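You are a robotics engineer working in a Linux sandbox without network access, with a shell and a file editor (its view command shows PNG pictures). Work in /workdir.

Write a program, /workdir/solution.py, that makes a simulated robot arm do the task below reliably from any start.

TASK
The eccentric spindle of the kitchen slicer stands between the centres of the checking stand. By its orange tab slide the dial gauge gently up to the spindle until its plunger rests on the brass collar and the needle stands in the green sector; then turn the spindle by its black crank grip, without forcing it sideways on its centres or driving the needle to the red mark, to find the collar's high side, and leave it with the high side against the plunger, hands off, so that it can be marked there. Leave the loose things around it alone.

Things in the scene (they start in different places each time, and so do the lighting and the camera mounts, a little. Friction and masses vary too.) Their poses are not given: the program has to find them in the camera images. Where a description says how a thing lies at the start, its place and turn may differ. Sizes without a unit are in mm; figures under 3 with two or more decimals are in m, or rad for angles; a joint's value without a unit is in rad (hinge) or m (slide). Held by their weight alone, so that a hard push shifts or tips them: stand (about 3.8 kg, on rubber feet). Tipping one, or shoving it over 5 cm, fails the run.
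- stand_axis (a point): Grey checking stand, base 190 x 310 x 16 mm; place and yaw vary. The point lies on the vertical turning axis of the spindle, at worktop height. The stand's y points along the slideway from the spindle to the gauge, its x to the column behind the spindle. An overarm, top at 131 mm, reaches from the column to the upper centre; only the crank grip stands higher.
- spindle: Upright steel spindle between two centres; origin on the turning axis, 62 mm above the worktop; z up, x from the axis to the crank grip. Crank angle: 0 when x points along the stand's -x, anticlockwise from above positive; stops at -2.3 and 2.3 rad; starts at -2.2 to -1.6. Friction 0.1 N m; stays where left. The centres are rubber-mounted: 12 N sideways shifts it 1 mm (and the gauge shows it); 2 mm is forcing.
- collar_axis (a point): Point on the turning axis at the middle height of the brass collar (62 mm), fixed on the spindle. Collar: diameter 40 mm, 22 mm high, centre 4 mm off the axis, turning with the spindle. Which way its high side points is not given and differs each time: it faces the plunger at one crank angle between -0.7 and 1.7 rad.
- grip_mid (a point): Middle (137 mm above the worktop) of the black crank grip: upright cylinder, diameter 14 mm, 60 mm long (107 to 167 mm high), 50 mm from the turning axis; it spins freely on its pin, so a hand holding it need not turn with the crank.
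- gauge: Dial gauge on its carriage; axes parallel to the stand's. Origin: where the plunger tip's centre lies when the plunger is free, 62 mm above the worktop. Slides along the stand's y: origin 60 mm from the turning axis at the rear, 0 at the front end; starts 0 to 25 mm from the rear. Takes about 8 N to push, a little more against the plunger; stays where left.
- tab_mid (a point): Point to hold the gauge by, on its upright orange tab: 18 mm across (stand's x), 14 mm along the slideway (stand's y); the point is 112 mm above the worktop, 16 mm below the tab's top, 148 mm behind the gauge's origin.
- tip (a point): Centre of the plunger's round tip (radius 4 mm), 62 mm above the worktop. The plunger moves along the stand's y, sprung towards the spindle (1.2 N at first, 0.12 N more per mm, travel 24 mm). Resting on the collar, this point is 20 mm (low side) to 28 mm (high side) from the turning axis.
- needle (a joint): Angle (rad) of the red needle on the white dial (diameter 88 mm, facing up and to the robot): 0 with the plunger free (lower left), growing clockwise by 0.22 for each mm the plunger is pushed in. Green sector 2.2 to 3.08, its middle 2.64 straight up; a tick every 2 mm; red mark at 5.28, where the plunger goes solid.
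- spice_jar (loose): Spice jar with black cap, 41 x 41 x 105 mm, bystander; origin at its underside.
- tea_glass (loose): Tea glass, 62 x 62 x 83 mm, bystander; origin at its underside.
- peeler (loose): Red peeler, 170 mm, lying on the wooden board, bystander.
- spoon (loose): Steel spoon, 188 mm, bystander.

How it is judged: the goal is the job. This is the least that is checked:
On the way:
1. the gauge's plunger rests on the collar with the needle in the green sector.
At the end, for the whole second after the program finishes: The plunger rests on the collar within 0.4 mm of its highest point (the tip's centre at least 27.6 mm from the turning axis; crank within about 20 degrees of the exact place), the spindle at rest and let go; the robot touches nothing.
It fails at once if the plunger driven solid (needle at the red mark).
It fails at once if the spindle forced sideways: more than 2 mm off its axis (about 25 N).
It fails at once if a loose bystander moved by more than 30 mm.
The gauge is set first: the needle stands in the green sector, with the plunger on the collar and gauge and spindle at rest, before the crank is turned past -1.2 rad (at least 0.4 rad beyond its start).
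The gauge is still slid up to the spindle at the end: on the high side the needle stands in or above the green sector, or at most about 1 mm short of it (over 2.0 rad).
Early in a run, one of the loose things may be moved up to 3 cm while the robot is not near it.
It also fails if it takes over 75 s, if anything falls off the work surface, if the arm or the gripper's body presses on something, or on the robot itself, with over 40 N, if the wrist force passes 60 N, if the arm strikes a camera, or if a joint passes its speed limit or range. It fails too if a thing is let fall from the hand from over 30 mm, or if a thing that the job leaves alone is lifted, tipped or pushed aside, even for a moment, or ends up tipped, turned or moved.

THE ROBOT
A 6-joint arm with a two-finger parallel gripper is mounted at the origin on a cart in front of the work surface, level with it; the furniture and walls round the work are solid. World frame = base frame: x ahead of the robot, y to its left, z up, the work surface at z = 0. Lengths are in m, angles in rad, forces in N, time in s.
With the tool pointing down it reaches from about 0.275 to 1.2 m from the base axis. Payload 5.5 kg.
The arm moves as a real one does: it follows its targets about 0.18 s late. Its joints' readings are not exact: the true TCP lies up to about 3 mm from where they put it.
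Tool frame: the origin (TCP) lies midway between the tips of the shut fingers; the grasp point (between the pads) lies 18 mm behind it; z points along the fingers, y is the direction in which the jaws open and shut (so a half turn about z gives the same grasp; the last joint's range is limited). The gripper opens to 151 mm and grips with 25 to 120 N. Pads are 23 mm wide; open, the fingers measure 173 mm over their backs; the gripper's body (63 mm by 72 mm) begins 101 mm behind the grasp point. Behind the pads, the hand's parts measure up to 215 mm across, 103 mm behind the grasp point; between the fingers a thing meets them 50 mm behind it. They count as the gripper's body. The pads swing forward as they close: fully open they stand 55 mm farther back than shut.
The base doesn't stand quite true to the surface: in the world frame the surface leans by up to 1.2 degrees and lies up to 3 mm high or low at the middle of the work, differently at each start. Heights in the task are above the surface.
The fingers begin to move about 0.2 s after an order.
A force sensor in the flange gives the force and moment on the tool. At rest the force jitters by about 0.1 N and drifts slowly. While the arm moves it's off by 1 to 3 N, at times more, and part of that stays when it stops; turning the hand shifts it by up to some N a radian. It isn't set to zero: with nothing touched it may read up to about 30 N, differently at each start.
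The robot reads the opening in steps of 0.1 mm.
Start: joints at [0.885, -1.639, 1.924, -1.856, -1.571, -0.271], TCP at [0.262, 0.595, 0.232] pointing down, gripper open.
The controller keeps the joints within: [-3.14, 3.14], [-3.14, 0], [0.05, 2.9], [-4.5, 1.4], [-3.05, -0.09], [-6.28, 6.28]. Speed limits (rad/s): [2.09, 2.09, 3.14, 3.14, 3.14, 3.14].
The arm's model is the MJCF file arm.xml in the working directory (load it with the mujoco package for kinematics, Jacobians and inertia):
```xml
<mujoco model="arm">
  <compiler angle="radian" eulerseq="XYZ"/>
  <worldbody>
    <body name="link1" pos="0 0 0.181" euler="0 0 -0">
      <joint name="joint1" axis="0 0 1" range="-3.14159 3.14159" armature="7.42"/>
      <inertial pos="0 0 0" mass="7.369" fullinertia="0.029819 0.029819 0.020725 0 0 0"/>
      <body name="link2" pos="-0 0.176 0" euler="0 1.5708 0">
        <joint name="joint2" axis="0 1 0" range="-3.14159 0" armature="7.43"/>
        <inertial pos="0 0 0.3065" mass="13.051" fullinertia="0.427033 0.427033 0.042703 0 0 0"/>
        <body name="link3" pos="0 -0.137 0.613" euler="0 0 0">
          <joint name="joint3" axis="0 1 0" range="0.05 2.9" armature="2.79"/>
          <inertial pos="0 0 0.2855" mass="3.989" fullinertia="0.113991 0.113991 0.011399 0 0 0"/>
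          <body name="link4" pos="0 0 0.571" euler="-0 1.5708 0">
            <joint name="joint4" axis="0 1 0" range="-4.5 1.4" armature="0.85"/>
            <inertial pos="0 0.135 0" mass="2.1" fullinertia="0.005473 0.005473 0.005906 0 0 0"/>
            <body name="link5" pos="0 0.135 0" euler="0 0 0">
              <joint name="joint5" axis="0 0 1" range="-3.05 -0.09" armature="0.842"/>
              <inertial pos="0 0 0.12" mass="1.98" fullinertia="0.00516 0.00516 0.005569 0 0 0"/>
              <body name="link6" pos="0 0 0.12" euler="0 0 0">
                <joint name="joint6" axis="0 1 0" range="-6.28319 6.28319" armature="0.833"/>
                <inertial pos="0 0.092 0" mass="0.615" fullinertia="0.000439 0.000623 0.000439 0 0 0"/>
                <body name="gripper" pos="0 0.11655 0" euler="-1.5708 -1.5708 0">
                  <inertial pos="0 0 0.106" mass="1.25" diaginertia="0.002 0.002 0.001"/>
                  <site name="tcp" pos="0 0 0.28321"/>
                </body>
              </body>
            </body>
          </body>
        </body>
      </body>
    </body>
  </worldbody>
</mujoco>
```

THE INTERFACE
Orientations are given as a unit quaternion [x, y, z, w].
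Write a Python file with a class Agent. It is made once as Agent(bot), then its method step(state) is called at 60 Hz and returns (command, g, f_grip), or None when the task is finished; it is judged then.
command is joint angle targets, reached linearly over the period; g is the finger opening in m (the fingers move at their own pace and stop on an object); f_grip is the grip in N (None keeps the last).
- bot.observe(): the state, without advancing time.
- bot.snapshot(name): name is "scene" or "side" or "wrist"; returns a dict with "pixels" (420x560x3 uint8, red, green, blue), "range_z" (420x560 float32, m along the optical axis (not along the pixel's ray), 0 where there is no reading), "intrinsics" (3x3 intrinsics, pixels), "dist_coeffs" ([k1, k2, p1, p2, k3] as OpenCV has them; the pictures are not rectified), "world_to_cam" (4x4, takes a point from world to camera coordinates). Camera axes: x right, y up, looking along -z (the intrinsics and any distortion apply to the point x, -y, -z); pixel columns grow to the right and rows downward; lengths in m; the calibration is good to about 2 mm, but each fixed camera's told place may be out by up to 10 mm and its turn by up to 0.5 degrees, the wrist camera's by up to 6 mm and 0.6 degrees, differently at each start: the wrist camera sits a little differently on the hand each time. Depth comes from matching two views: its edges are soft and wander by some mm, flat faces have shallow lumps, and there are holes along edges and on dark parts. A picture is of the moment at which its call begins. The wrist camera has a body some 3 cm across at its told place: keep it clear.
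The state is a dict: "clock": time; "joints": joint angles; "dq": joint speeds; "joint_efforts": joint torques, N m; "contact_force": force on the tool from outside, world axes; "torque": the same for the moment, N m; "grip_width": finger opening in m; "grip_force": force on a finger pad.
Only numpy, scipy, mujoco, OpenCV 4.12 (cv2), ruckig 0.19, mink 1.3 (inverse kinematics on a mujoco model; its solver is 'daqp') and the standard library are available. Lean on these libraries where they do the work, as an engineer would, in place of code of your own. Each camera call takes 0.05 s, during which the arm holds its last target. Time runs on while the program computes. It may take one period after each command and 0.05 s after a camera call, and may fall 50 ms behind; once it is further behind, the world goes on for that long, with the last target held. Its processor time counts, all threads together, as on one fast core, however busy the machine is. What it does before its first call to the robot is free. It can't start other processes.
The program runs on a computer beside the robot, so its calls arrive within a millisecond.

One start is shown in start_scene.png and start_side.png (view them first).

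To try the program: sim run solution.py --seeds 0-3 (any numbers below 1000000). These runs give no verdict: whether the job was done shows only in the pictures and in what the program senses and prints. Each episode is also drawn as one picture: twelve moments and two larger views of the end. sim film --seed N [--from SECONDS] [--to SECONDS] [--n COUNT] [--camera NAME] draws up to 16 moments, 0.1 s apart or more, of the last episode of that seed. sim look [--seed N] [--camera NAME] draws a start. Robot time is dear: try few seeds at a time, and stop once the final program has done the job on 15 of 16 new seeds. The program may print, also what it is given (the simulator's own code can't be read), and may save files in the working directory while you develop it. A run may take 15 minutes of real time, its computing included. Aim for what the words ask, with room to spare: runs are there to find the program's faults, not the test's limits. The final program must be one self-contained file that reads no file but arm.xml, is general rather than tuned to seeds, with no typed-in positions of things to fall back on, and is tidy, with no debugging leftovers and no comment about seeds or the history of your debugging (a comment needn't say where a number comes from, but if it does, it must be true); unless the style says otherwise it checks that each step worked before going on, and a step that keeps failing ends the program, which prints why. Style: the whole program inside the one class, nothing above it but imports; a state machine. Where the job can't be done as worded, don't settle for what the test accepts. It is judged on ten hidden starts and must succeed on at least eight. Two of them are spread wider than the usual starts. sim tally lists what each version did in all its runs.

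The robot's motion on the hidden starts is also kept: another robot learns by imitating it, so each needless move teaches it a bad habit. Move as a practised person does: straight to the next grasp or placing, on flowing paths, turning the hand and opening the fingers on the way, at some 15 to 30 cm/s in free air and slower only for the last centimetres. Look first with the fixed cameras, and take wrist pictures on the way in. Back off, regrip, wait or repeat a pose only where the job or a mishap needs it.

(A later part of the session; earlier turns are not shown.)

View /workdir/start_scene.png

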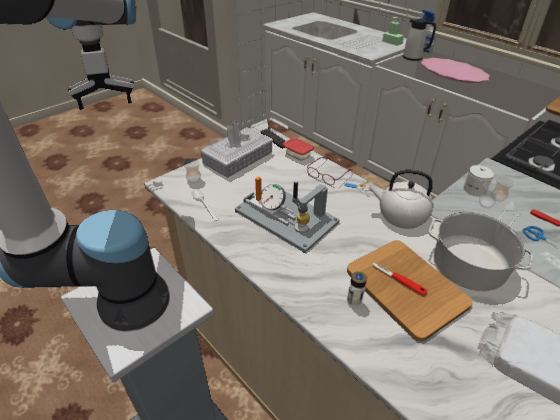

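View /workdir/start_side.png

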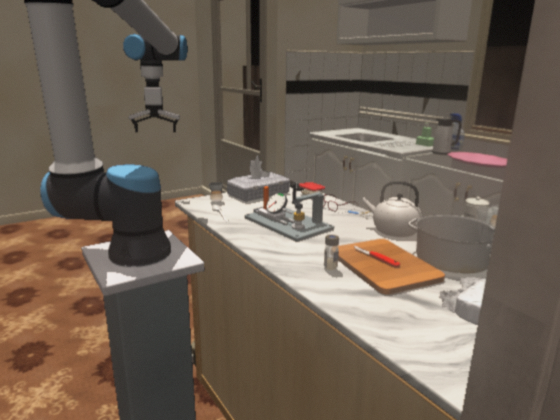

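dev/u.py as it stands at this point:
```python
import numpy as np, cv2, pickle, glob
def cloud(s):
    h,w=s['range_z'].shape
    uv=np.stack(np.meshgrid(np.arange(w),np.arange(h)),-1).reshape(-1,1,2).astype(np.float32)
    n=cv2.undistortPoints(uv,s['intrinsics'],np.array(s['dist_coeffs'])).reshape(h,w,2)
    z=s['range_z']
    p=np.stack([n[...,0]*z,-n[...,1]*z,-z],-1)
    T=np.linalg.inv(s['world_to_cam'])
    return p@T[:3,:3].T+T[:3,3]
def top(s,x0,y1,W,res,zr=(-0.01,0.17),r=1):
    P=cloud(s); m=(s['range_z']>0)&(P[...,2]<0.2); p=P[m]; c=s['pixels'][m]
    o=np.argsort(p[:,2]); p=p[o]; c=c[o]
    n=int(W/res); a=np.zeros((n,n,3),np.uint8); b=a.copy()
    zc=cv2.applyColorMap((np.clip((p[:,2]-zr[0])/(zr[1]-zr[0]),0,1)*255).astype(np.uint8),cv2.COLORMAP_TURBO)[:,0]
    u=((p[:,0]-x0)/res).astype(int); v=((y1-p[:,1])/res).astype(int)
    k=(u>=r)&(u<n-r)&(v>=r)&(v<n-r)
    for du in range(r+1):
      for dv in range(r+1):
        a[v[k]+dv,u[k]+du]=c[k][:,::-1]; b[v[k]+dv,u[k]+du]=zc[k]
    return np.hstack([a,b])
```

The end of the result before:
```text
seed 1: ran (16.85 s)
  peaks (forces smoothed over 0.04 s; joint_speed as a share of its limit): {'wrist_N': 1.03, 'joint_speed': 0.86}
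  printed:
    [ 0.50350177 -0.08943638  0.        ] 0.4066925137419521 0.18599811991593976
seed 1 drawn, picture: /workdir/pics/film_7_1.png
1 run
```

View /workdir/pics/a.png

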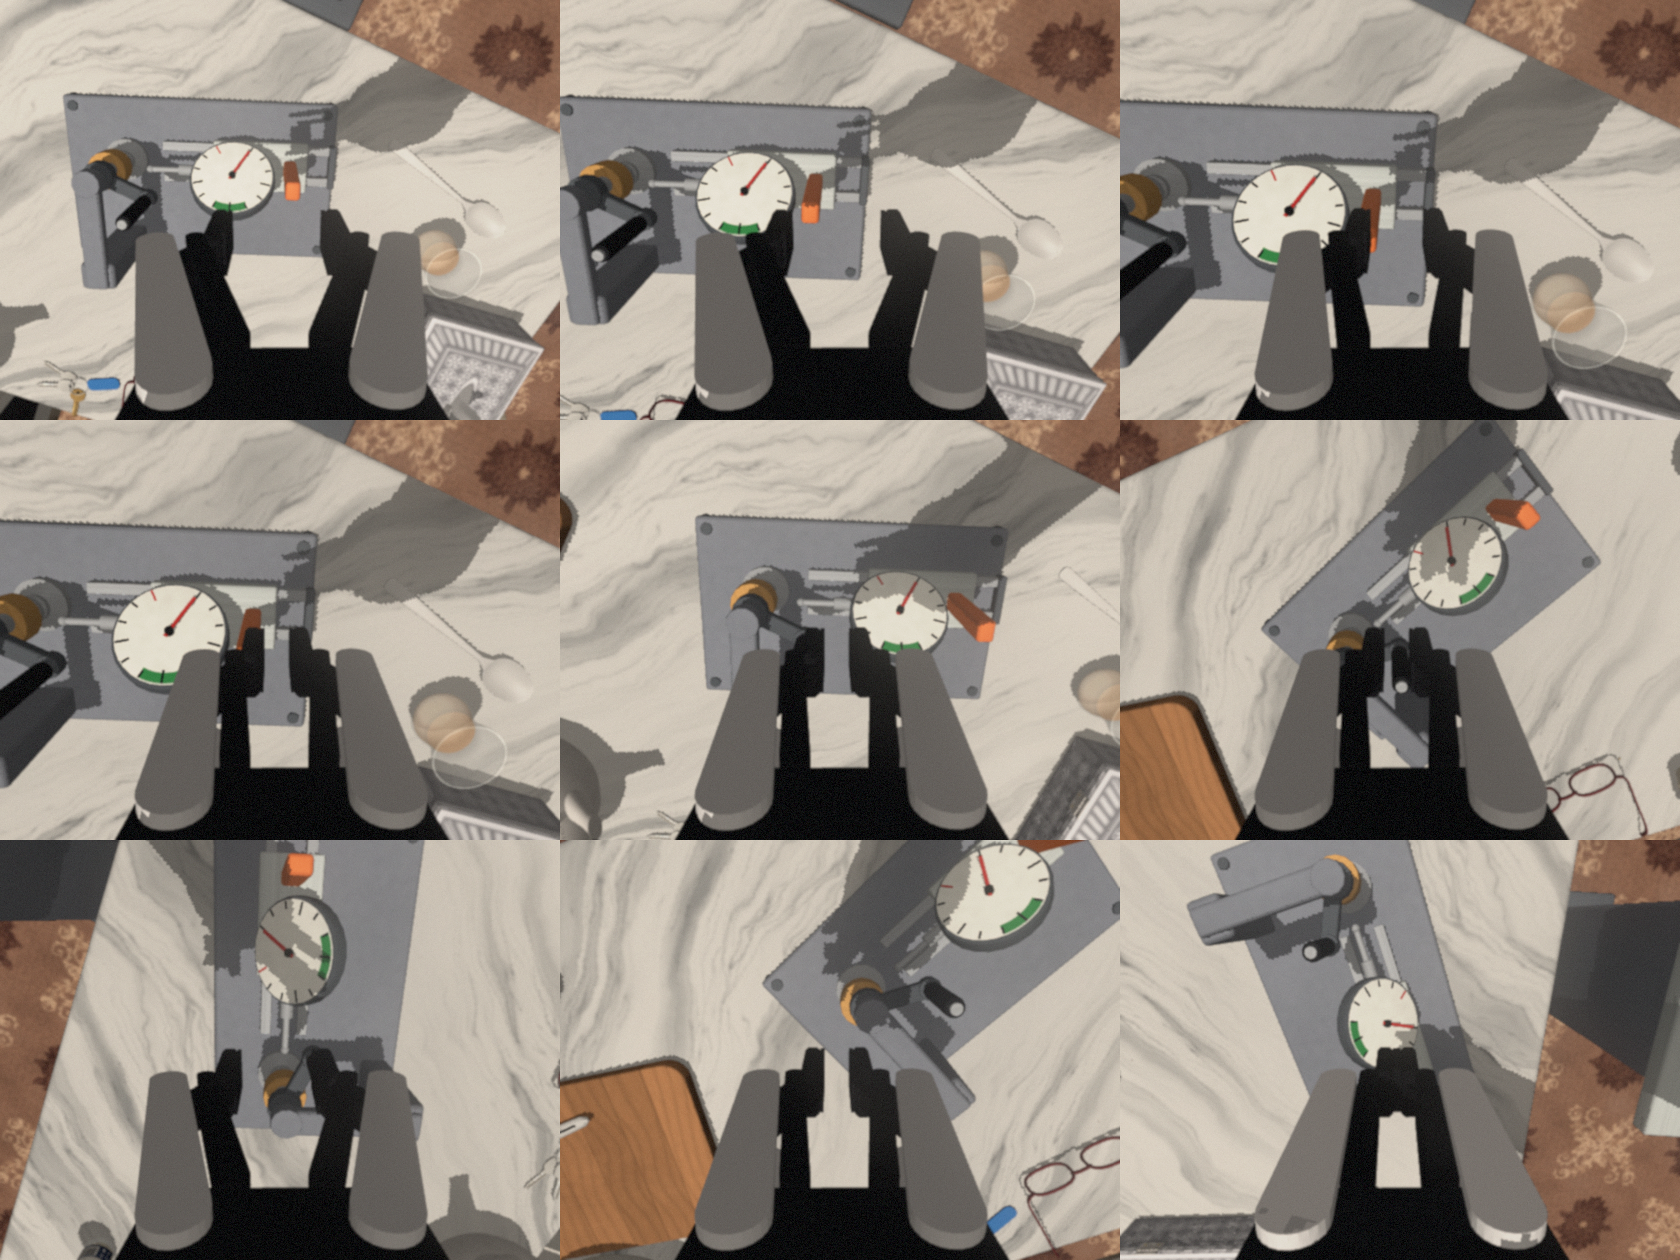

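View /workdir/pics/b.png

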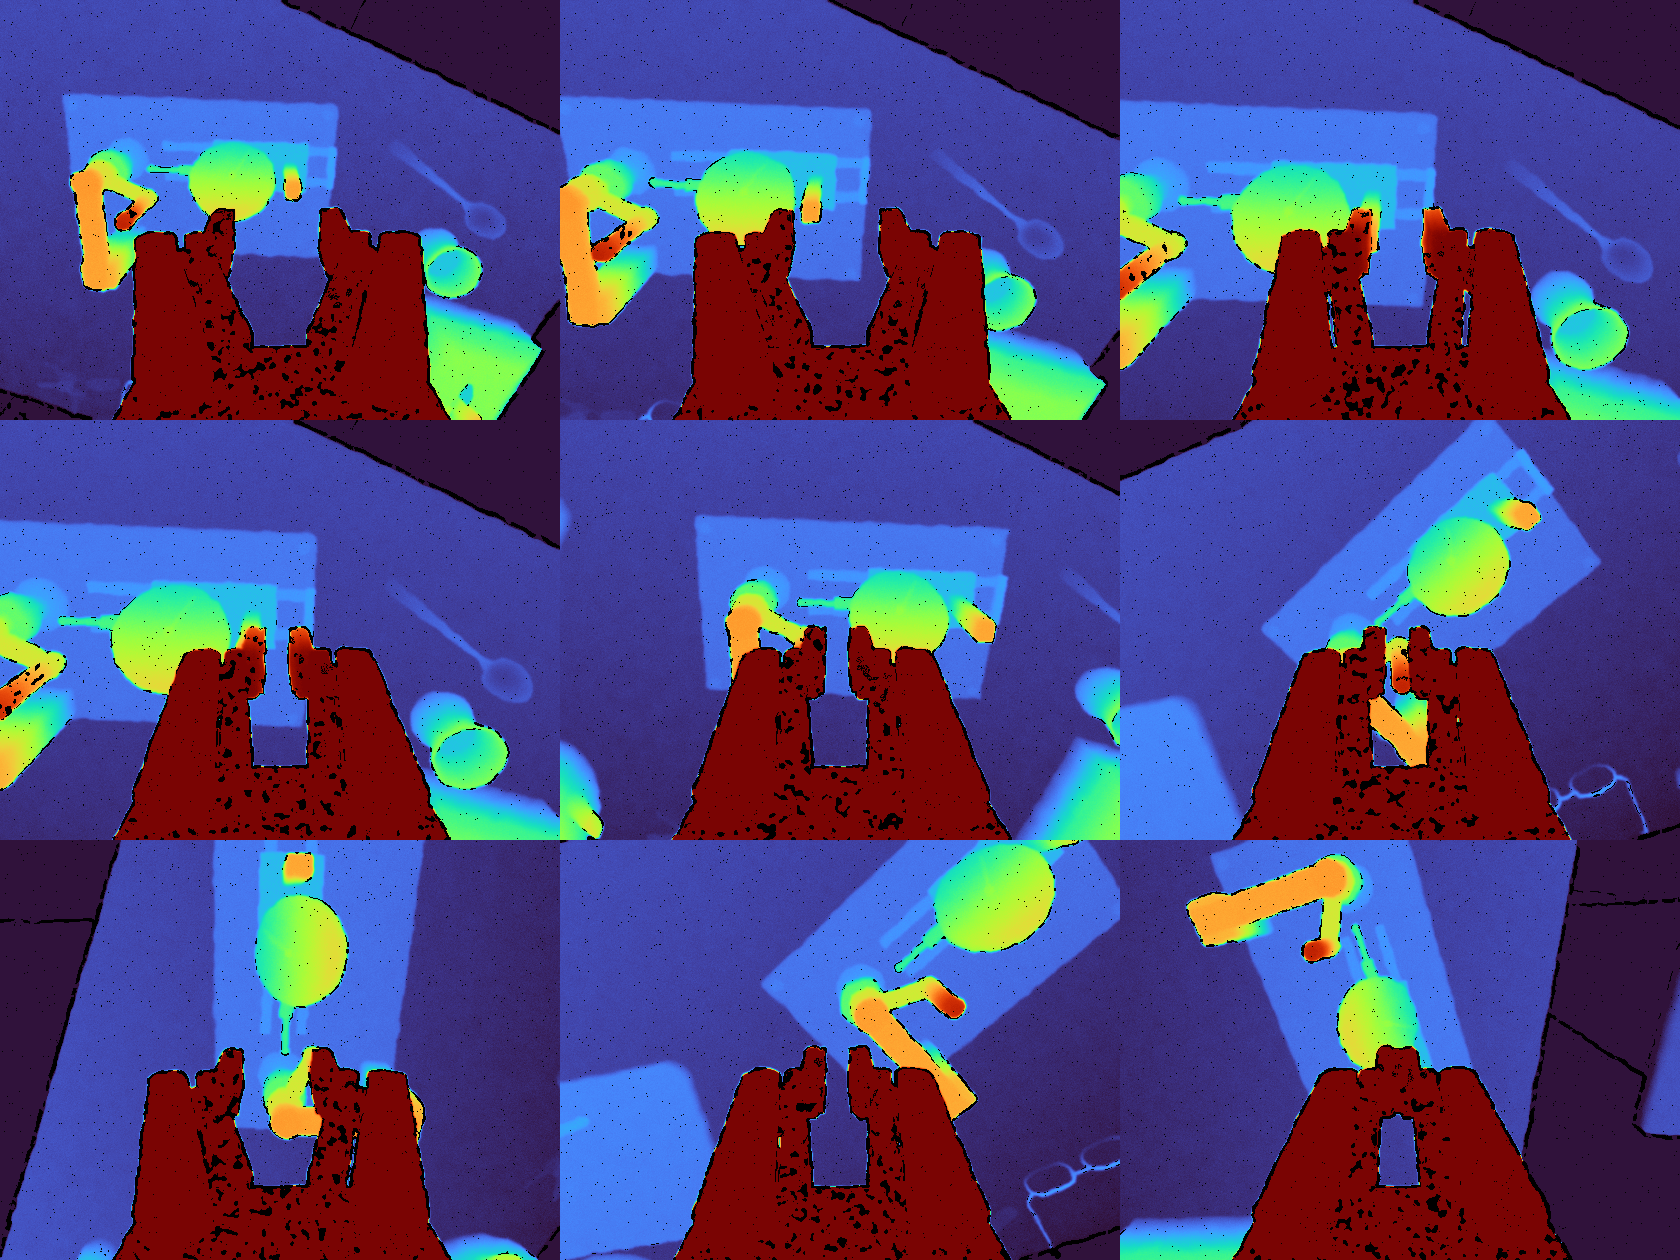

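```bash
cd /workdir; cat > dev/v4.py <<'E'
from u import *
import mujoco
np.set_printoptions(precision=4,suppress=True,linewidth=150)
pics,log,col,yaw=pickle.load(open(sorted(glob.glob('../data/ex_*'))[-1],'rb'))
def plane(p,tol=0.003):
    w=np.ones(len(p),bool)
    for i in range(6):
        c=np.linalg.lstsq(np.c_[p[w,:2],np.ones(w.sum())],p[w,2],rcond=None)[0]; r=p[:,2]-p[:,:2]@c[:2]-c[2]; w=abs(r-np.median(r))<max(tol,0.01/(i+1))
    return c,r[w].std()
tops=[]
for k in (1,2,5,6,7,8,9):
    s=pics[k][1];P=cloud(s);ok=s['range_z']>0
    c,sd=plane(P[ok&(abs(P[...,2])<0.011)]); H=P[...,2]-P[...,:2]@c[:2]-c[2]
    hsv=cv2.cvtColor(s['pixels'],cv2.COLOR_RGB2HSV)
    m=ok&(H>0.008)&(H<0.18)&(np.linalg.norm(P[...,:2]-[.47,0],axis=-1)<.2)
    rect=cv2.minAreaRect(P[m&(H<0.02)&(H>0.013)][:,:2].astype(np.float32)*1000)
    print(k,c,sd,rect)
    w=m&(H>0.05)&(H<0.125)&(hsv[...,2]>170)&(hsv[...,1]<50); w=cv2.erode(w.astype(np.uint8),np.ones((5,5)))>0
    cd,sd=plane(P[w],0.002); print(' dial',cd,sd,np.degrees(np.arctan(np.hypot(*cd[:2]))),np.degrees(np.arctan2(cd[1],cd[0])))
    t=m&(H>0.124)&(hsv[...,1]>130)&(hsv[...,0]<16)
    if t.any():print(' tab',P[t].mean(0),np.median(H[t]),np.median(hsv[t],0))
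    g=m&(H>0.162)&(H<0.172)&(P[...,2]<0.18)
    if g.any():print(' grip',P[g].mean(0),np.median(H[g]),np.median(hsv[g],0))
    if k in(1,5,7,9):
        a=np.radians(rect[2]); 
        tops.append(top(s,0.33,0.16,0.32,0.0005,r=1))
cv2.imwrite('../pics/a.png',np.vstack(tops[:2]))
m=mujoco.MjModel.from_xml_path('../arm.xml');d=mujoco.MjData(m)
def fk(q): d.qpos[:]=q;mujoco.mj_kinematics(m,d);return d.site_xpos[0].copy()
for st,r in log[:330:6]: print(round(st['clock'],3),(st['joints']-r[0])*1000,(fk(st['joints'])-fk(r[0]))*1000,st['contact_force']-log[0][0]['contact_force'],round(st['grip_width'],4),r[1])
E
cd dev; python v4.py
```

View /workdir/pics/a.png

```text
1 [-0.0165 -0.007   0.0103] 0.0009575147242681231 ((538.0773315429688, 13.383956909179688), (257.47607421875, 364.3670349121094), 20.849302291870117)
 dial [ 0.8999  0.341  -0.3492] 0.0009012536671833193 43.900575794509706 20.75429431757684
 tab [0.4561 0.0632 0.1301] 0.12762590649680913 [ 11. 166. 239.]
 grip [ 0.5255 -0.0557  0.1692] 0.16719312244723428 [23. 13. 73.]
2 [-0.0161 -0.0073  0.0104] 0.0008868221810810165 ((527.223876953125, 18.212249755859375), (239.83737182617188, 380.5842590332031), 20.816959381103516)
 dial [ 0.8949  0.3483 -0.3473] 0.0008783921341834745 43.83983239127178 21.263114728975417
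 tab [0.4587 0.0594 0.1312] 0.12772919364639324 [ 11. 173. 234.]
 grip [ 0.521  -0.0465  0.1692] 0.16700044133689324 [24. 15. 44.]
5 [-0.0173 -0.0068  0.0099] 0.0008677126006859353 ((535.334716796875, -9.991287231445312), (236.54029846191406, 316.4085693359375), 21.100919723510742)
 dial [ 0.9026  0.3403 -0.351 ] 0.0008472855880109581 43.968705994415686 20.657493017555122
 tab [0.4563 0.0633 0.129 ] 0.12775177836529866 [ 10. 164. 230.]
 grip [ 0.5194 -0.0647  0.1681] 0.1657930166658786 [30.  9. 93.]
6 [-0.0192 -0.0081  0.0107] 0.0008615097990737241 ((538.9944458007812, -12.5589599609375), (251.49537658691406, 317.8692626953125), 21.040586471557617)
 dial [ 0.9182  0.3476 -0.3541] 0.0008515162436595751 44.474536270207366 20.73565391504855
 tab [0.452  0.0622 0.1291] 0.12782653633600288 [ 10. 168. 227.]
 grip [ 0.5222 -0.0609  0.1687] 0.1678953042274815 [23. 13. 78.]
7 [-0.0215 -0.0077  0.0117] 0.0008506104062878351 ((494.1062927246094, -42.759918212890625), (262.86907958984375, 300.08673095703125), 23.562475204467773)
 dial [ 0.9122  0.3429 -0.3476] 0.0007905913132249454 44.26130920706192 20.602918176751004
 tab [0.448  0.0641 0.1292] 0.12786764520545313 [ 10. 169. 230.]
 grip [ 0.5072 -0.0648  0.1695] 0.16877956434002506 [90.  7. 79.]
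8 [-0.0194 -0.008   0.01  ] 0.0008648234309833388 ((529.6424560546875, -20.901809692382812), (228.702392578125, 316.72723388671875), 20.987537384033203)
 dial [ 0.9028  0.3475 -0.347 ] 0.0008676955876111078 44.049275024192 21.051302488636882
 grip [ 0.5237 -0.0678  0.1678] 0.1674986300671479 [21. 11. 95.]
9 [-0.0172 -0.0037  0.0103] 0.000881988860369511 ((515.7096557617188, 22.346603393554688), (229.2303009033203, 375.900390625), 24.287708282470703)
 dial [ 0.9153  0.3539 -0.3601] 0.0008675526703398811 44.460477425066806 21.138349825323246
 grip [ 0.5253 -0.0475  0.1692] 0.16787455161663511 [ 20.  11. 108.]
0.0 [ 0.0054  0.0048 -0.0049  0.0029 -0.0049  0.0125] [-0.0005  0.0016 -0.0001] [0. 0. 0.] 0.1508 0.05
0.15 [ 0.7223  0.706  -0.604  -0.0976 -0.0042  2.9313] [-0.1661  0.5082 -0.0269] [0.0682 0.0179 0.0078] 0.1508 0.05
0.25 [ 4.0588  3.9424 -3.3606 -0.5758  0.0085 16.5621] [-0.94    2.8557 -0.1499] [-0.1751  0.284  -0.5146] 0.1508 0.05
0.35 [10.785  10.3227 -8.7399 -1.5726  0.0231 43.4369] [-2.4966  7.5047 -0.393 ] [0.1169 1.1906 0.293 ] 0.1409 0.05
0.45 [ 20.6422  19.4051 -16.2179  -3.1466   0.0407  82.1694] [-4.7082 14.1409 -0.7448] [-0.293   1.4446  0.4596] 0.127 0.05
0.55 [ 33.1931  30.3434 -24.8741  -5.3277   0.0495 129.8957] [-7.384  22.1895 -1.1628] [0.1908 1.8246 0.4066] 0.1098 0.05
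0.65 [ 48.0114  42.1586 -33.576   -8.442    0.0591 183.5267] [-10.2627  31.0723  -1.6087] [ 0.2617  2.1014 -0.9189] 0.0896 0.05
0.75 [ 64.7657  53.8751 -41.4097 -12.3482   0.0629 240.158 ] [-13.1423  40.1902  -1.9854] [ 0.4293  2.6188 -1.999 ] 0.0725 0.05
0.85 [ 83.1327  64.5371 -47.3878 -17.0494   0.0598 297.1738] [-15.8552  48.9958  -2.3221] [-0.0894  1.5364 -0.2987] 0.0565 0.05
0.95 [102.6845  73.1995 -50.8255 -22.2835   0.0589 352.1405] [-18.258   57.0294  -2.6129] [ 0.7971  2.5391 -0.0377] 0.05 0.05
1.05 [122.7603  78.9567 -51.3685 -27.5249   0.0555 402.718 ] [-20.2321  63.9208  -2.8402] [0.0514 2.1417 0.7523] 0.05 0.05
1.15 [142.3198  81.0073 -48.9689 -32.0162   0.0473 446.5129] [-21.7058  69.3716  -3.014 ] [ 0.0208  2.3479 -1.8752] 0.05 0.05
1.25 [159.8702  78.7859 -43.9147 -34.8936   0.0343 481.0195] [-22.6412  73.1669  -3.1503] [1.4364 3.2088 0.4793] 0.05 0.05
1.35 [173.5589  72.1304 -36.7982 -35.4065   0.0254 503.6856] [-23.034   75.1767  -3.2497] [1.1859 3.6846 0.3905] 0.05 0.05
1.45 [181.4641  61.4948 -28.4219 -33.2133   0.0082 512.2646] [-22.8823  75.3327  -3.3068] [ 2.9022  5.266  -0.6408] 0.05 0.05
1.55 [182.15    48.0189 -19.7751 -28.5419  -0.0078 505.2741] [-22.1667  73.6523  -3.2419] [1.1901 5.4428 0.2085] 0.05 0.05
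1.65 [175.1494  33.3559 -11.397  -22.2006  -0.0217 482.5562] [-21.0624  70.147   -3.236 ] [ 0.2837  6.4027 -0.5623] 0.05 0.05
1.75 [161.1658  19.3539  -4.2515 -15.3435  -0.0334 445.436 ] [-19.4712  64.9655  -3.0855] [ 0.1354  5.5844 -0.7206] 0.05 0.05
1.85 [141.8675   7.5926   1.2417  -9.068   -0.0449 396.5305] [-17.4724  58.2775  -2.8224] [1.0438 6.0911 2.2489] 0.05 0.05
1.95 [119.3542  -0.9253   4.8634  -4.1337  -0.0503 339.2138] [-15.1374  50.352   -2.4723] [ 1.1487  6.3896 -0.5956] 0.05 0.05
2.05 [ 95.6453  -5.8465   6.6309  -0.8445  -0.0592 277.1364] [-12.5463  41.5477  -2.0922] [-0.1473  5.8809  0.0937] 0.05 0.05
2.15 [ 72.4134  -7.7533   6.7845   0.8861  -0.0595 213.897 ] [-9.8231 32.3368 -1.6193] [-0.5151  7.1316 -0.5038] 0.05 0.05
2.25 [ 50.9279  -7.2603   5.7578   1.4656  -0.0589 153.0633] [-7.1255 23.2677 -1.1687] [ 0.2593  6.7293 -0.3072] 0.05 0.05
2.35 [32.2164 -5.3706  4.0835  1.2851 -0.0546 98.2928] [-4.6093 14.9584 -0.7592] [-0.6375  6.3867  0.0888] 0.05 0.05
2.45 [17.3041 -3.1002  2.3229  0.8    -0.0473 53.5487] [-2.5018  8.1059 -0.4184] [-1.2818  5.9474  0.0218] 0.05 0.05
2.55 [ 7.381  -1.3275  1.008   0.3537 -0.0322 23.3002] [-1.0621  3.4662 -0.1889] [-1.519   6.5961 -0.1378] 0.05 0.05
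2.65 [ 2.7257 -0.5699  0.3689  0.1301 -0.0228  8.8833] [-0.3947  1.2786 -0.0345] [-1.5912  6.9816  0.2862] 0.05 0.05
2.75 [ 0.9512 -0.1788  0.1307  0.049  -0.0084  3.2377] [-0.1381  0.4465 -0.0221] [-1.5866  6.8608 -0.2424] 0.05 0.05
2.85 [ 0.3252 -0.0562  0.0457  0.0201 -0.0033  1.1584] [-0.0486  0.1529 -0.0106] [-1.6659  7.1887 -0.0989] 0.05 0.05
2.95 [ 0.1146 -0.0196  0.0171  0.0059  0.0012  0.4112] [-0.0168  0.0548 -0.0044] [-1.981   7.1998 -0.4164] 0.05 0.05
3.05 [ 0.0397 -0.0064  0.0046 -0.0005 -0.0007  0.1443] [-0.0044  0.0181 -0.0005] [-2.021   7.1712 -0.1986] 0.05 0.05
3.2 [-0.5622  0.0686 -0.9345  0.8652  0.0003 -0.54  ] [ 0.1209 -0.2776  0.5097] [-1.9145  7.3805 -0.1454] 0.05 0.05
3.3 [-3.5242  0.406  -5.9348  5.4608 -0.0052 -3.5464] [ 0.7873 -1.7487  3.2526] [-2.389   6.6107  0.1332] 0.05 0.05
3.4 [ -9.0069   0.8691 -14.7151  13.6266  -0.0129  -8.9819] [ 1.9931 -4.4423  8.1043] [-1.9154  6.4575  0.9836] 0.05 0.05
3.5 [-15.1762   1.0413 -24.3311  22.96    -0.0173 -15.0993] [ 3.3223 -7.4133 13.4908] [-1.2447  6.7964 -0.1353] 0.05 0.05
3.6 [-20.2063   0.6432 -31.6697  30.6821  -0.0175 -20.1107] [ 4.3664 -9.7474 17.7145] [-1.1573  6.2097 -0.3084] 0.05 0.05
3.7 [-22.6474  -0.225  -34.5807  34.5906  -0.011  -22.5618] [  4.8054 -10.7677  19.5312] [-1.6416  6.2176 -0.6311] 0.05 0.05
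3.8 [-21.7492  -1.1128 -32.4386  33.4559  -0.0018 -21.7056] [  4.5574 -10.204   18.5049] [-1.0765  6.94   -0.041 ] 0.05 0.05
3.9 [-17.6557  -1.5095 -25.7637  27.3667   0.0104 -17.6539] [ 3.6213 -8.1812 14.8094] [-2.3076  6.8737  0.075 ] 0.05 0.05
4.0 [-11.5016  -1.243  -16.5912  17.9977   0.0169 -11.5548] [ 2.3266 -5.2836  9.5796] [-2.0714  7.2243 -0.9799] 0.05 0.05
4.1 [-5.5229 -0.6418 -7.7979  8.7972  0.02   -5.6109] [ 1.0063 -2.4978  4.4792] [-1.8856  7.2259 -1.2135] 0.05 0.05
4.2 [-2.1226 -0.2441 -2.9343  3.4914  0.0119 -2.2157] [ 0.3182 -0.9412  1.6638] [-1.7102  6.3551 -0.2448] 0.05 0.05
4.3 [-0.7529 -0.0864 -1.0384  1.2952  0.0057 -0.8188] [ 0.0905 -0.328   0.5815] [-1.9619  6.8213  0.0179] 0.05 0.05
4.4 [-0.2607 -0.0272 -0.3626  0.4619  0.0033 -0.2946] [ 0.0279 -0.1122  0.2006] [-2.0701  6.6573 -0.0024] 0.05 0.05
4.5 [-0.0869 -0.0107 -0.1245  0.1664  0.     -0.1049] [ 0.0062 -0.0372  0.0685] [-1.8831  6.7366  0.2201] 0.05 0.05
4.6 [-0.0315 -0.0044 -0.0448  0.0582 -0.0006 -0.0363] [ 0.0029 -0.0139  0.0251] [-1.7839  6.591  -0.3687] 0.05 0.05
4.75 [-0.0081 -0.2529 -0.8289  1.085   0.0006 -0.0041] [ 0.001  -0.0033  0.5318] [-1.9357  6.8505 -0.1496] 0.05 0.03
4.85 [ 0.0027 -2.1149 -6.6868  8.7152  0.0004 -0.0036] [ 0.0354 -0.0067  4.3205] [-1.647   6.5668  0.2845] 0.05 0.03
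4.95 [  0.0058  -5.6173 -17.1382  22.5444  -0.0006  -0.001 ] [ 0.1384 -0.0291 11.102 ] [-1.7922  5.9232  0.4258] 0.041 0.03
5.05 [  0.0092  -9.9221 -27.2705  36.7227   0.0003  -0.0011] [ 0.2281 -0.0475 17.8878] [-2.1977  6.7901  1.0748] 0.0301 0.03
5.15 [  0.0109 -13.065  -32.3002  45.0347   0.0012   0.0002] [ 0.2004 -0.0403 21.4156] [-1.5373  6.7217  1.2326] 0.03 0.03
5.25 [  0.0092 -13.4591 -30.4233  43.6663  -0.0022   0.0026] [ 0.2195 -0.0466 20.3693] [-1.8623  7.2048 -0.6809] 0.03 0.03
5.35 [ -0.0009 -10.4941 -22.1795  32.7955  -0.0009  -0.0007] [ 0.095  -0.0222 14.9373] [-1.7413  5.6995 -0.2067] 0.03 0.03
5.45 [ -0.0101  -5.6667 -11.6215  17.6489  -0.0008  -0.0008] [-0.0337  0.0031  7.8153] [-1.8207  6.1741 -0.6415] 0.03 0.03
5.55 [-0.0105 -2.2298 -4.5083  7.231  -0.0003 -0.0001] [-0.1437  0.028   2.9938] [-1.2229  6.7396 -0.246 ] 0.03 0.03
```

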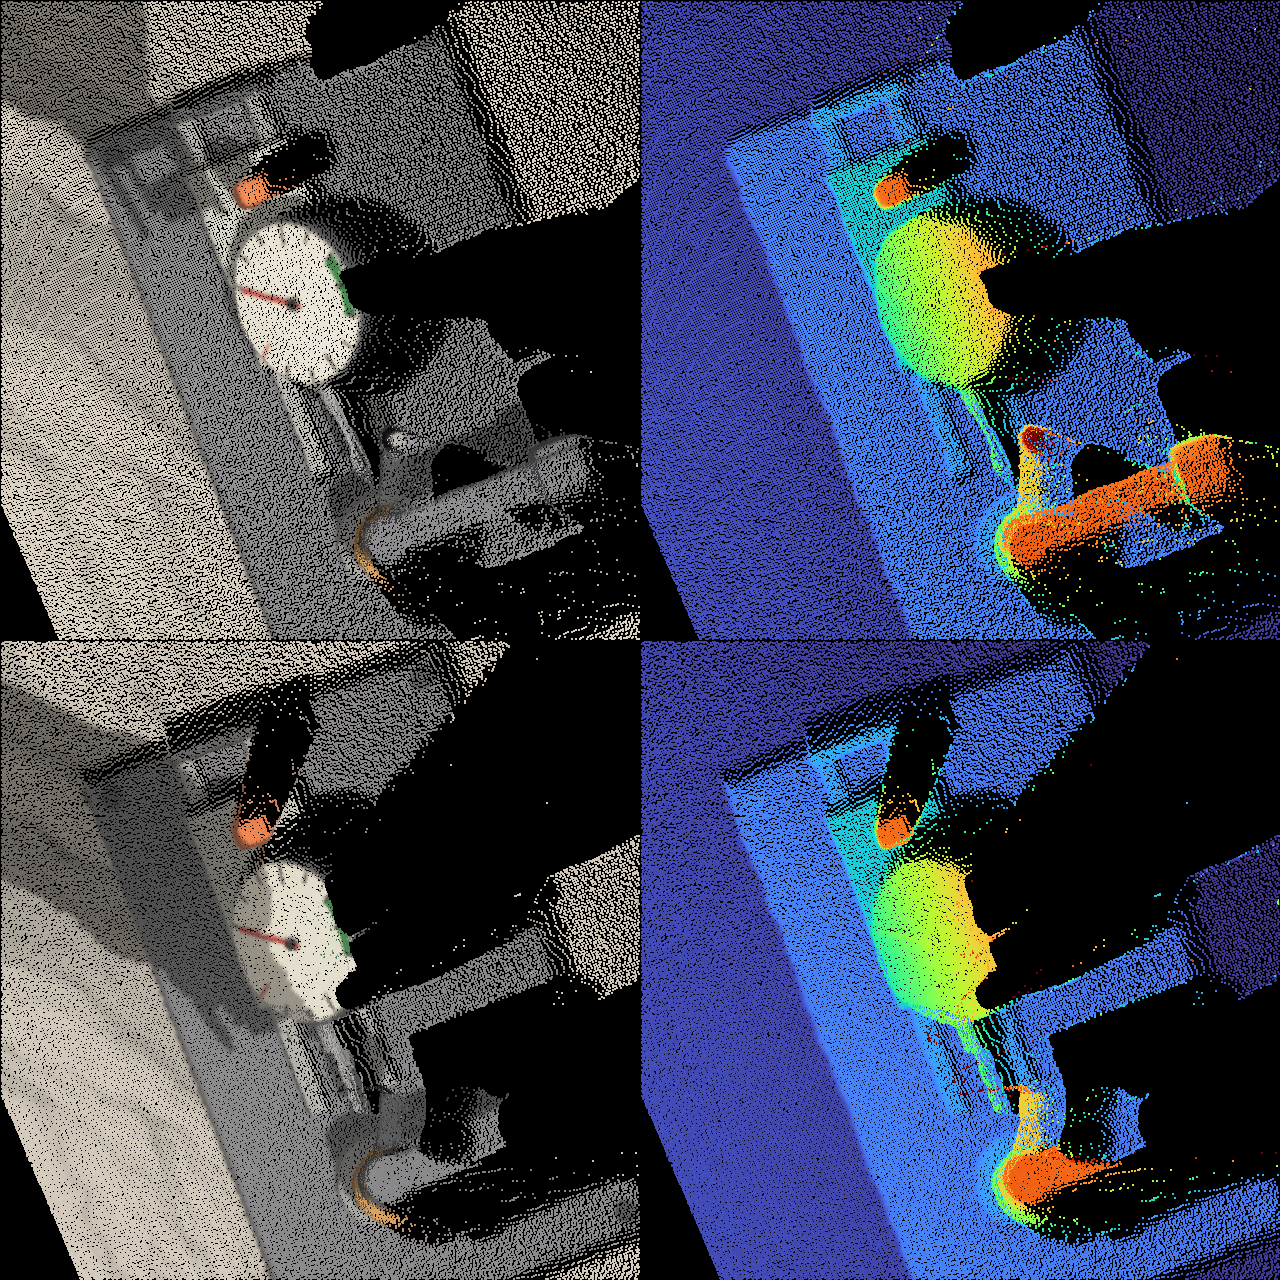

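```bash
cd /workdir; cat >> dev/u.py <<'E'
import mujoco
_m=mujoco.MjModel.from_xml_path('/workdir/arm.xml');_d=mujoco.MjData(_m)
def fk(q):
    _d.qpos[:]=q;mujoco.mj_kinematics(_m,_d);T=np.eye(4);T[:3,:3]=_d.site_xmat[0].reshape(3,3);T[:3,3]=_d.site_xpos[0];return T
np.set_printoptions(precision=4,suppress=True,linewidth=170)
def scat(a,b,c,xr,yr,res):
    im=np.full((int((yr[1]-yr[0])/res),int((xr[1]-xr[0])/res),3),(90,40,0),np.uint8)
    for g in np.arange(-1,1,.01):
        u=int(round((g-xr[0])/res)); v=int(round((yr[1]-g)/res)); col=(0,140,0) if abs(g)<1e-6 else (130,70,0)
        if 0<=u<im.shape[1]: im[:,u]=col
        if 0<=v<im.shape[0]: im[v]=col
    u=((a-xr[0])/res).astype(int);v=((yr[1]-b)/res).astype(int);k=(u>=0)&(u<im.shape[1]-1)&(v>=0)&(v<im.shape[0]-1)
    for i in (0,1):
        for j in (0,1): im[v[k]+i,u[k]+j]=c[k]
    return im
E
cat > dev/v5.py <<'E'
from u import *
pics,log,col,yaw=pickle.load(open(sorted(glob.glob('../data/ex_*'))[-1],'rb'))
rows=[]
for k in (7,8):
    s=pics[k][1];T=fk(pics[k][2]['joints']);P=(cloud(s)-T[:3,3])@T[:3,:3];ok=(s['range_z']>0)&(P[...,2]<0.015)
    p=P[ok];c=np.clip(s['pixels'][ok].astype(int)*2+20,0,255)
    cx=cv2.applyColorMap((np.clip((p[:,0]+.015)/.05,0,1)*255).astype(np.uint8),cv2.COLORMAP_TURBO)[:,0]
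    rows.append(np.hstack([scat(p[:,1],p[:,2],cx,(-.08,.08),(-.14,.02),.0003),scat(p[:,0],p[:,2],c,(-.04,.05),(-.14,.02),.0003),scat(p[:,1],p[:,0],c,(-.08,.08),(-.08,.08),.0003)]))
cv2.imwrite('../pics/a.png',np.vstack(rows))
cv2.imwrite('../pics/b.png',cv2.resize(pics[7][1]['pixels'][190:360,130:430,::-1],None,fx=5,fy=5,interpolation=cv2.INTER_NEAREST))
A=[];B=[]
for _,_,st in pics:
    R=fk(st['joints'])[:3,:3];print(np.degrees(np.arctan2(R[1,0],R[0,0])).round(),st['contact_force'],st['contact_force']@R);A.append(np.c_[np.eye(2),R[:2,:2]]);B.append(st['contact_force'][:2])
x=np.linalg.lstsq(np.vstack(A),np.hstack(B),rcond=None)[0];print(x,np.vstack(A)@x-np.hstack(B))
E
cd dev; python v5.py
```

View /workdir/pics/a.png

View /workdir/pics/b.png

```text
66.0 [ 1.0104 -7.5745 -3.289 ] [-6.525   3.9772  3.289 ]
-157.0 [-1.0106 -0.4033 -3.4876] [1.0878 0.0292 3.4876]
-157.0 [-0.9745 -1.0693 -3.5505] [ 1.318  -0.5966  3.5505]
-157.0 [-1.2306 -1.0813 -2.7984] [ 1.5579 -0.5063  2.7984]
-157.0 [-1.2547 -0.8489 -2.9174] [ 1.4882 -0.2833  2.9174]
-157.0 [-0.5754 -0.7092 -2.7841] [ 0.809  -0.4238  2.7841]
158.0 [ 1.4551 -1.6312 -3.0062] [-1.9548 -0.9783  3.0062]
113.0 [ 2.9709 -5.0969 -3.0557] [-5.8567  0.7104  3.0556]
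158.0 [ 1.6793 -2.0902 -2.9381] [-2.3334 -1.3207  2.9381]
-87.0 [-4.027  -3.3875 -3.5732] [3.1511 4.2146 3.5732]
[-1.0833 -4.6168 -1.6038  3.3869] [ 0.3597  0.125   0.0609 -0.4684  0.0244  0.1976  0.2805  0.2095  0.3046 -0.0229 -0.3747 -0.1626  0.203  -0.4308 -0.3091  0.3481 -0.0197  0.0267 -0.5296  0.1777]
```

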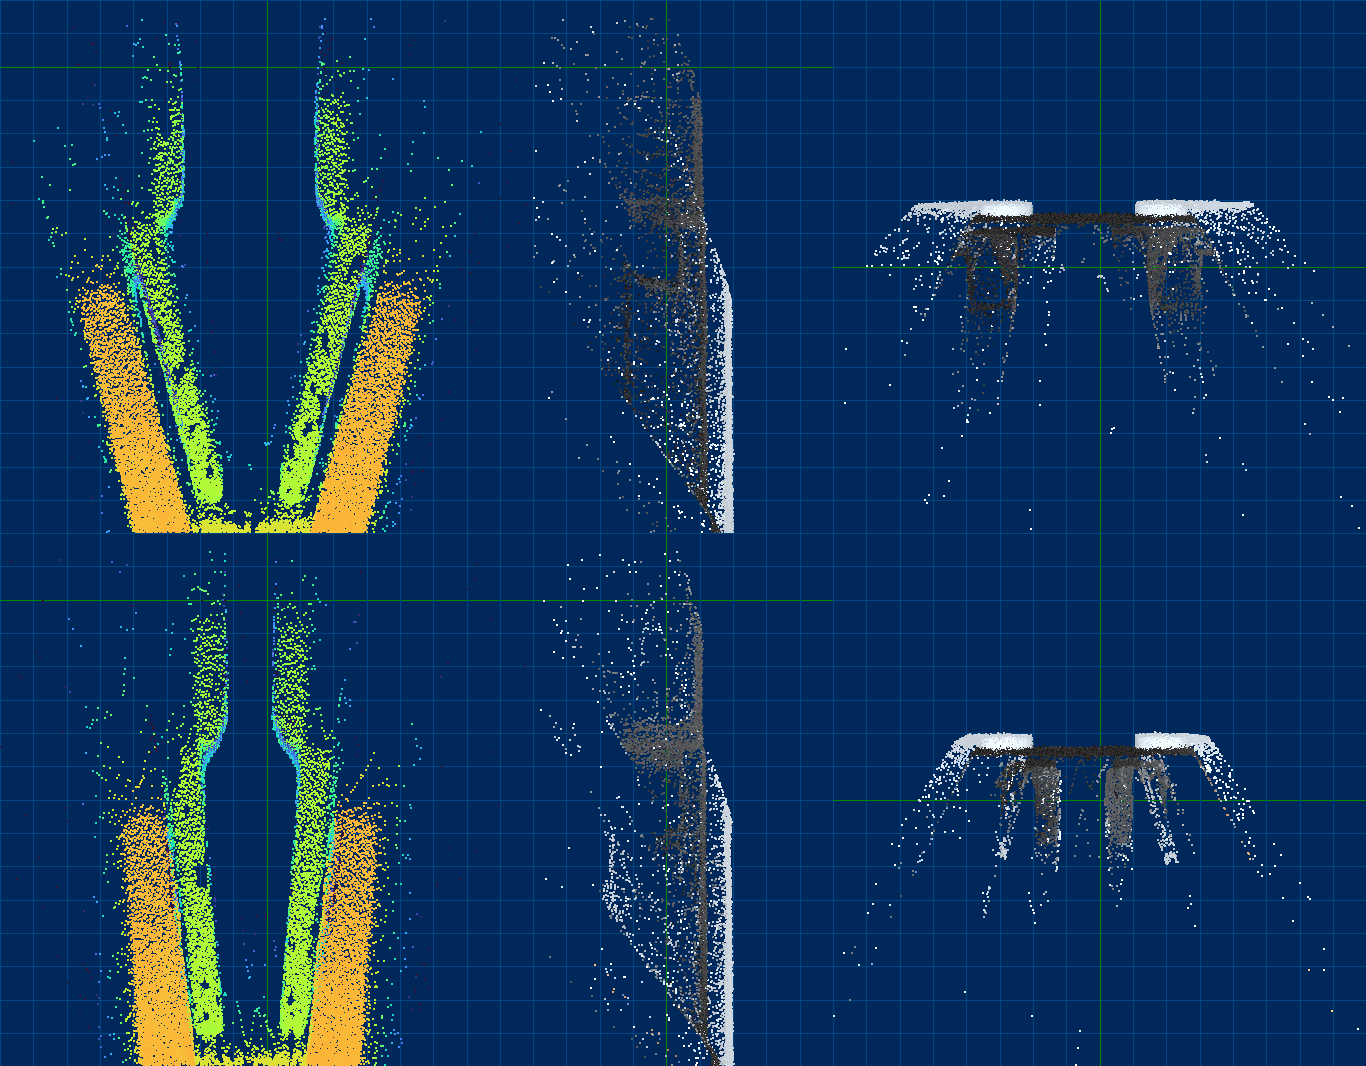

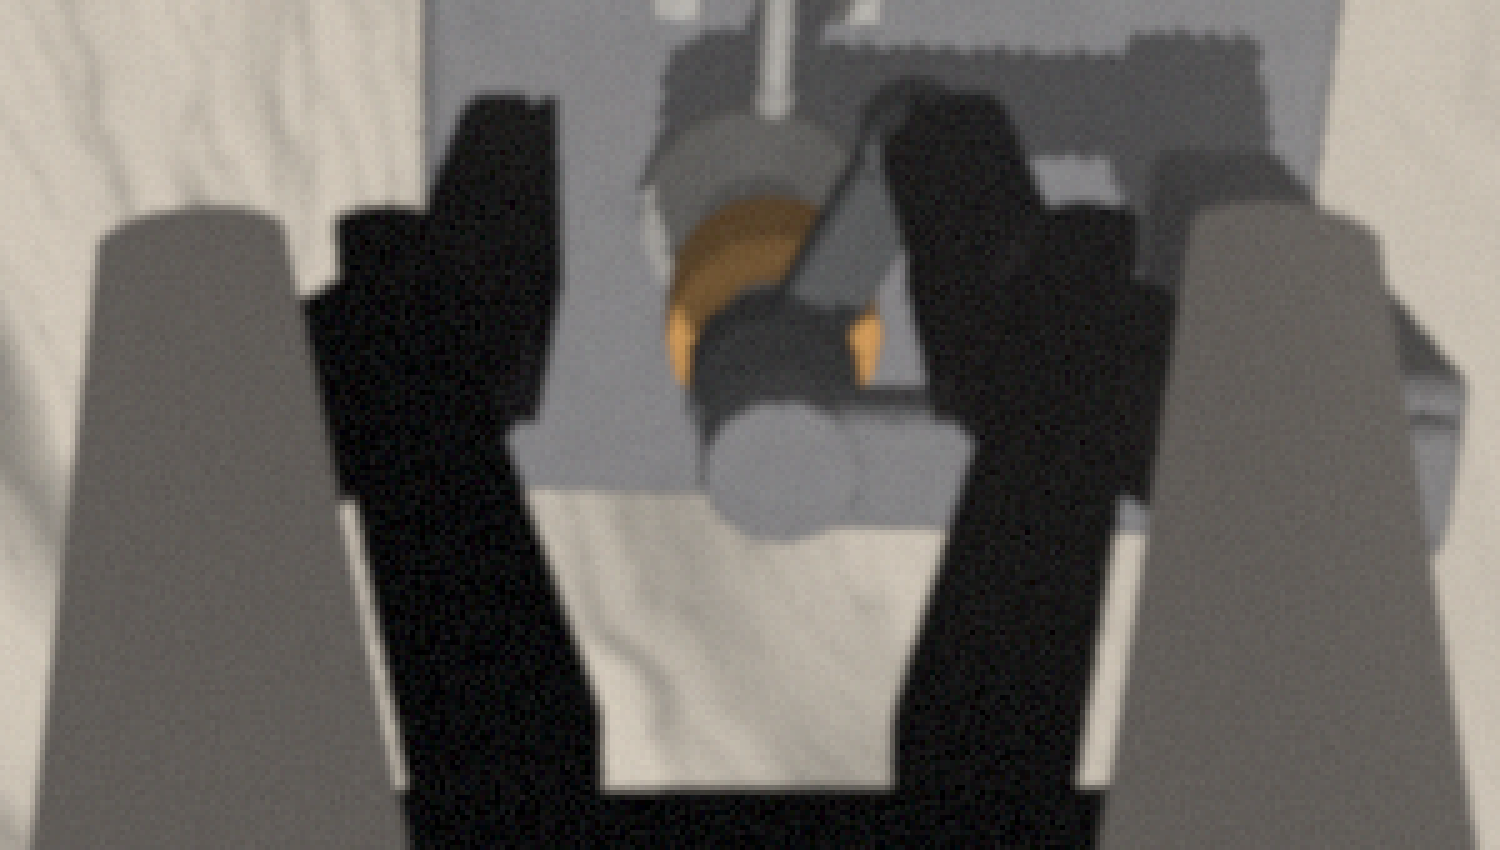

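```bash
cd /workdir; cat > dev/v6.py <<'E'
from u import *
pics,log,col,yaw=pickle.load(open(sorted(glob.glob('../data/ex_*'))[-1],'rb'))
def plane(p):
    w=np.ones(len(p),bool)
    for i in range(6):
        c=np.linalg.lstsq(np.c_[p[w,:2],np.ones(w.sum())],p[w,2],rcond=None)[0]; r=p[:,2]-p[:,:2]@c[:2]-c[2]; w=abs(r-np.median(r))<max(.002,0.01/(i+1))
    return c
out=[]
for k in (1,2,5,6,7,8,9):
    s=pics[k][1];P=cloud(s);ok=s['range_z']>0;eye=np.linalg.inv(s['world_to_cam'])[:3,3]
    c=plane(P[ok&(abs(P[...,2])<0.011)]);n=np.r_[-c[:2],1];n/=np.linalg.norm(n)
    a=np.radians(21);x=np.array([np.cos(a),np.sin(a),0]);x-=n*(x@n);R=np.c_[x,np.cross(n,x),n];o=np.r_[.518,-.11,0];o[2]=o[:2]@c[:2]+c[2]
    for it in range(2):
        L=(P-o)@R;e=(eye-o)@R;H=L[...,2]
        hb=np.median(H[ok&(abs(H-.017)<.005)])
        E=L[ok&(abs(H-hb/2)<.003)];E=e+(E-e)*((hb-e[2])/(E[:,2]-e[2]))[:,None]
        f=E[(abs(E[:,0]+.06)<.02)&(E[:,1]>-.03)&(E[:,1]<.22)];l=np.polyfit(f[:,1],f[:,0],1)
        if it==0:
            b=-l[0];R=R@np.array([[np.cos(b),-np.sin(b),0],[np.sin(b),np.cos(b),0],[0,0,1]]);o=o+R[:,0]*(l[1]+.06)
    def med(m,i): return np.median(E[m,i]) if m.sum()>30 else np.nan
    rear=med((abs(E[:,1]-.25)<.025)&(abs(E[:,0])>.028)&(E[:,0]>-.05)&(E[:,0]<.1),1);fr=med((abs(E[:,1]+.06)<.025)&(E[:,0]>-.05)&(E[:,0]<.1),1);bk=med((abs(E[:,0]-.13)<.02)&(E[:,1]>.05)&(E[:,1]<.22),0)
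    print(k,'yaw',np.degrees(np.arctan2(R[1,0],R[0,0])).round(2),'hb',hb,'edges',np.array([l[1],bk,fr,rear]))
    hsv=cv2.cvtColor(s['pixels'],cv2.COLOR_RGB2HSV)
    def show(nm,m):
        if m.sum()>10: print('   ',nm,m.sum(),L[m].mean(0)*1000)
    show('tab',ok&(abs(H-.128)<.003)&(hsv[...,1]>130)&(abs(L[...,0])<.02)&(abs(L[...,1]-.19)<.03))
    show('cap',ok&(abs(H-.167)<.007)&(hsv[...,2]>90)&(np.linalg.norm(L[...,:2]-[.026,.043],axis=-1)<.012))
    show('arm',ok&(abs(H-.131)<.003)&(abs(L[...,1])<.025)&(abs(L[...,0]-.05)<.02))
    show('hub',ok&(abs(H-.085)<.015)&(hsv[...,2]<70)&(hsv[...,1]<90)&(np.linalg.norm(L[...,:2]-[0,.13],axis=-1)<.014))
    w=ok&(np.linalg.norm(L[...,:2]-[0,.13],axis=-1)<.025)&(hsv[...,2]>120)&(hsv[...,1]<50)&(H<.12)
    print('    dial',plane(L[w]))
    if k in (1,5,8,9):
        g=np.stack(np.meshgrid(np.arange(-.03,.07,.00025),np.arange(.07,-.03,-.00025)),-1);
        row=[]
        for h in (.131,.168):
            W=np.concatenate([g,np.full(g.shape[:2]+(1,),h)],-1)@R.T+o;C=W@s['world_to_cam'][:3,:3].T+s['world_to_cam'][:3,3];K=s['intrinsics']
            im=cv2.remap(s['pixels'][...,::-1].copy(),(K[0,0]*C[...,0]/-C[...,2]+K[0,2]).astype('f'),(K[1,1]*C[...,1]/C[...,2]+K[1,2]).astype('f'),cv2.INTER_CUBIC)
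            im[280,::3]=(0,255,0);im[::3,120]=(0,255,0);cv2.circle(im,(120,280),200,(0,0,255),1);row.append(im)
        out.append(np.vstack(row))
cv2.imwrite('../pics/a.png',np.hstack(out))
E
cd dev; python v6.py
```

View /workdir/pics/a.png

```text
1 yaw 21.04 hb 0.016253895146239362 edges [-0.06    0.1287 -0.0707  0.2376]
    tab 186 [  8.476  185.0467 127.5653]
    cap 76 [ 31.6025  42.9732 168.8213]
    arm 814 [ 49.7509  -0.2708 130.0476]
    hub 11 [  7.8602 125.6735  83.876 ]
    dial [ 0.9943 -0.0054  0.0717]
2 yaw 20.81 hb 0.016254139067112035 edges [-0.06    0.1287 -0.0697  0.2383]
    tab 262 [  8.3299 186.1395 127.686 ]
    cap 95 [ 31.7518  43.7472 169.2033]
    arm 1131 [ 49.6669   0.6128 130.0597]
    hub 26 [  7.8003 126.1972  83.4673]
    dial [1.0011 0.0119 0.0694]
5 yaw 21.03 hb 0.016281882008533782 edges [-0.06    0.129  -0.0703  0.2369]
    tab 311 [  9.0788 183.845  127.6412]
    arm 181 [ 36.7452  -5.8733 130.2562]
    hub 13 [  7.0612 125.3359  83.6797]
    dial [0.9891 0.0019 0.071 ]
6 yaw 20.91 hb 0.01686138991288679 edges [-0.06    0.1274 -0.07    0.2365]
    tab 392 [  8.8661 184.3604 127.7547]
    cap 111 [ 31.2615  43.2333 169.3021]
    arm 626 [ 56.6292   0.5834 130.1767]
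    hub 30 [  7.138  125.267   83.9411]
    dial [1.009  0.0044 0.071 ]
7 yaw 21.07 hb 0.01632586281644203 edges [-0.0608  0.1277 -0.0745     nan]
    tab 477 [  8.8488 187.6882 127.7456]
    arm 124 [ 33.1244   1.9673 130.254 ]
    hub 40 [  6.7138 128.5991  83.4884]
    dial [ 0.9932 -0.0062  0.0727]
8 yaw 21.13 hb 0.017329698272239125 edges [-0.06    0.1272 -0.0708  0.2347]
    cap 146 [ 30.8395  43.1429 169.0057]
    arm 1045 [ 46.8833  -0.6727 130.1386]
    hub 11 [  7.0946 124.7696  83.4604]
    dial [ 1.0024 -0.0143  0.0734]
9 yaw 20.97 hb 0.01630150961395193 edges [-0.06    0.1277     nan     nan]
    cap 126 [ 30.7033  49.7422 169.4337]
    arm 1508 [ 49.8589   5.5212 130.1307]
    hub 18 [  6.7082 131.6718  84.1844]
    dial [1.0258 0.0041 0.0714]
```

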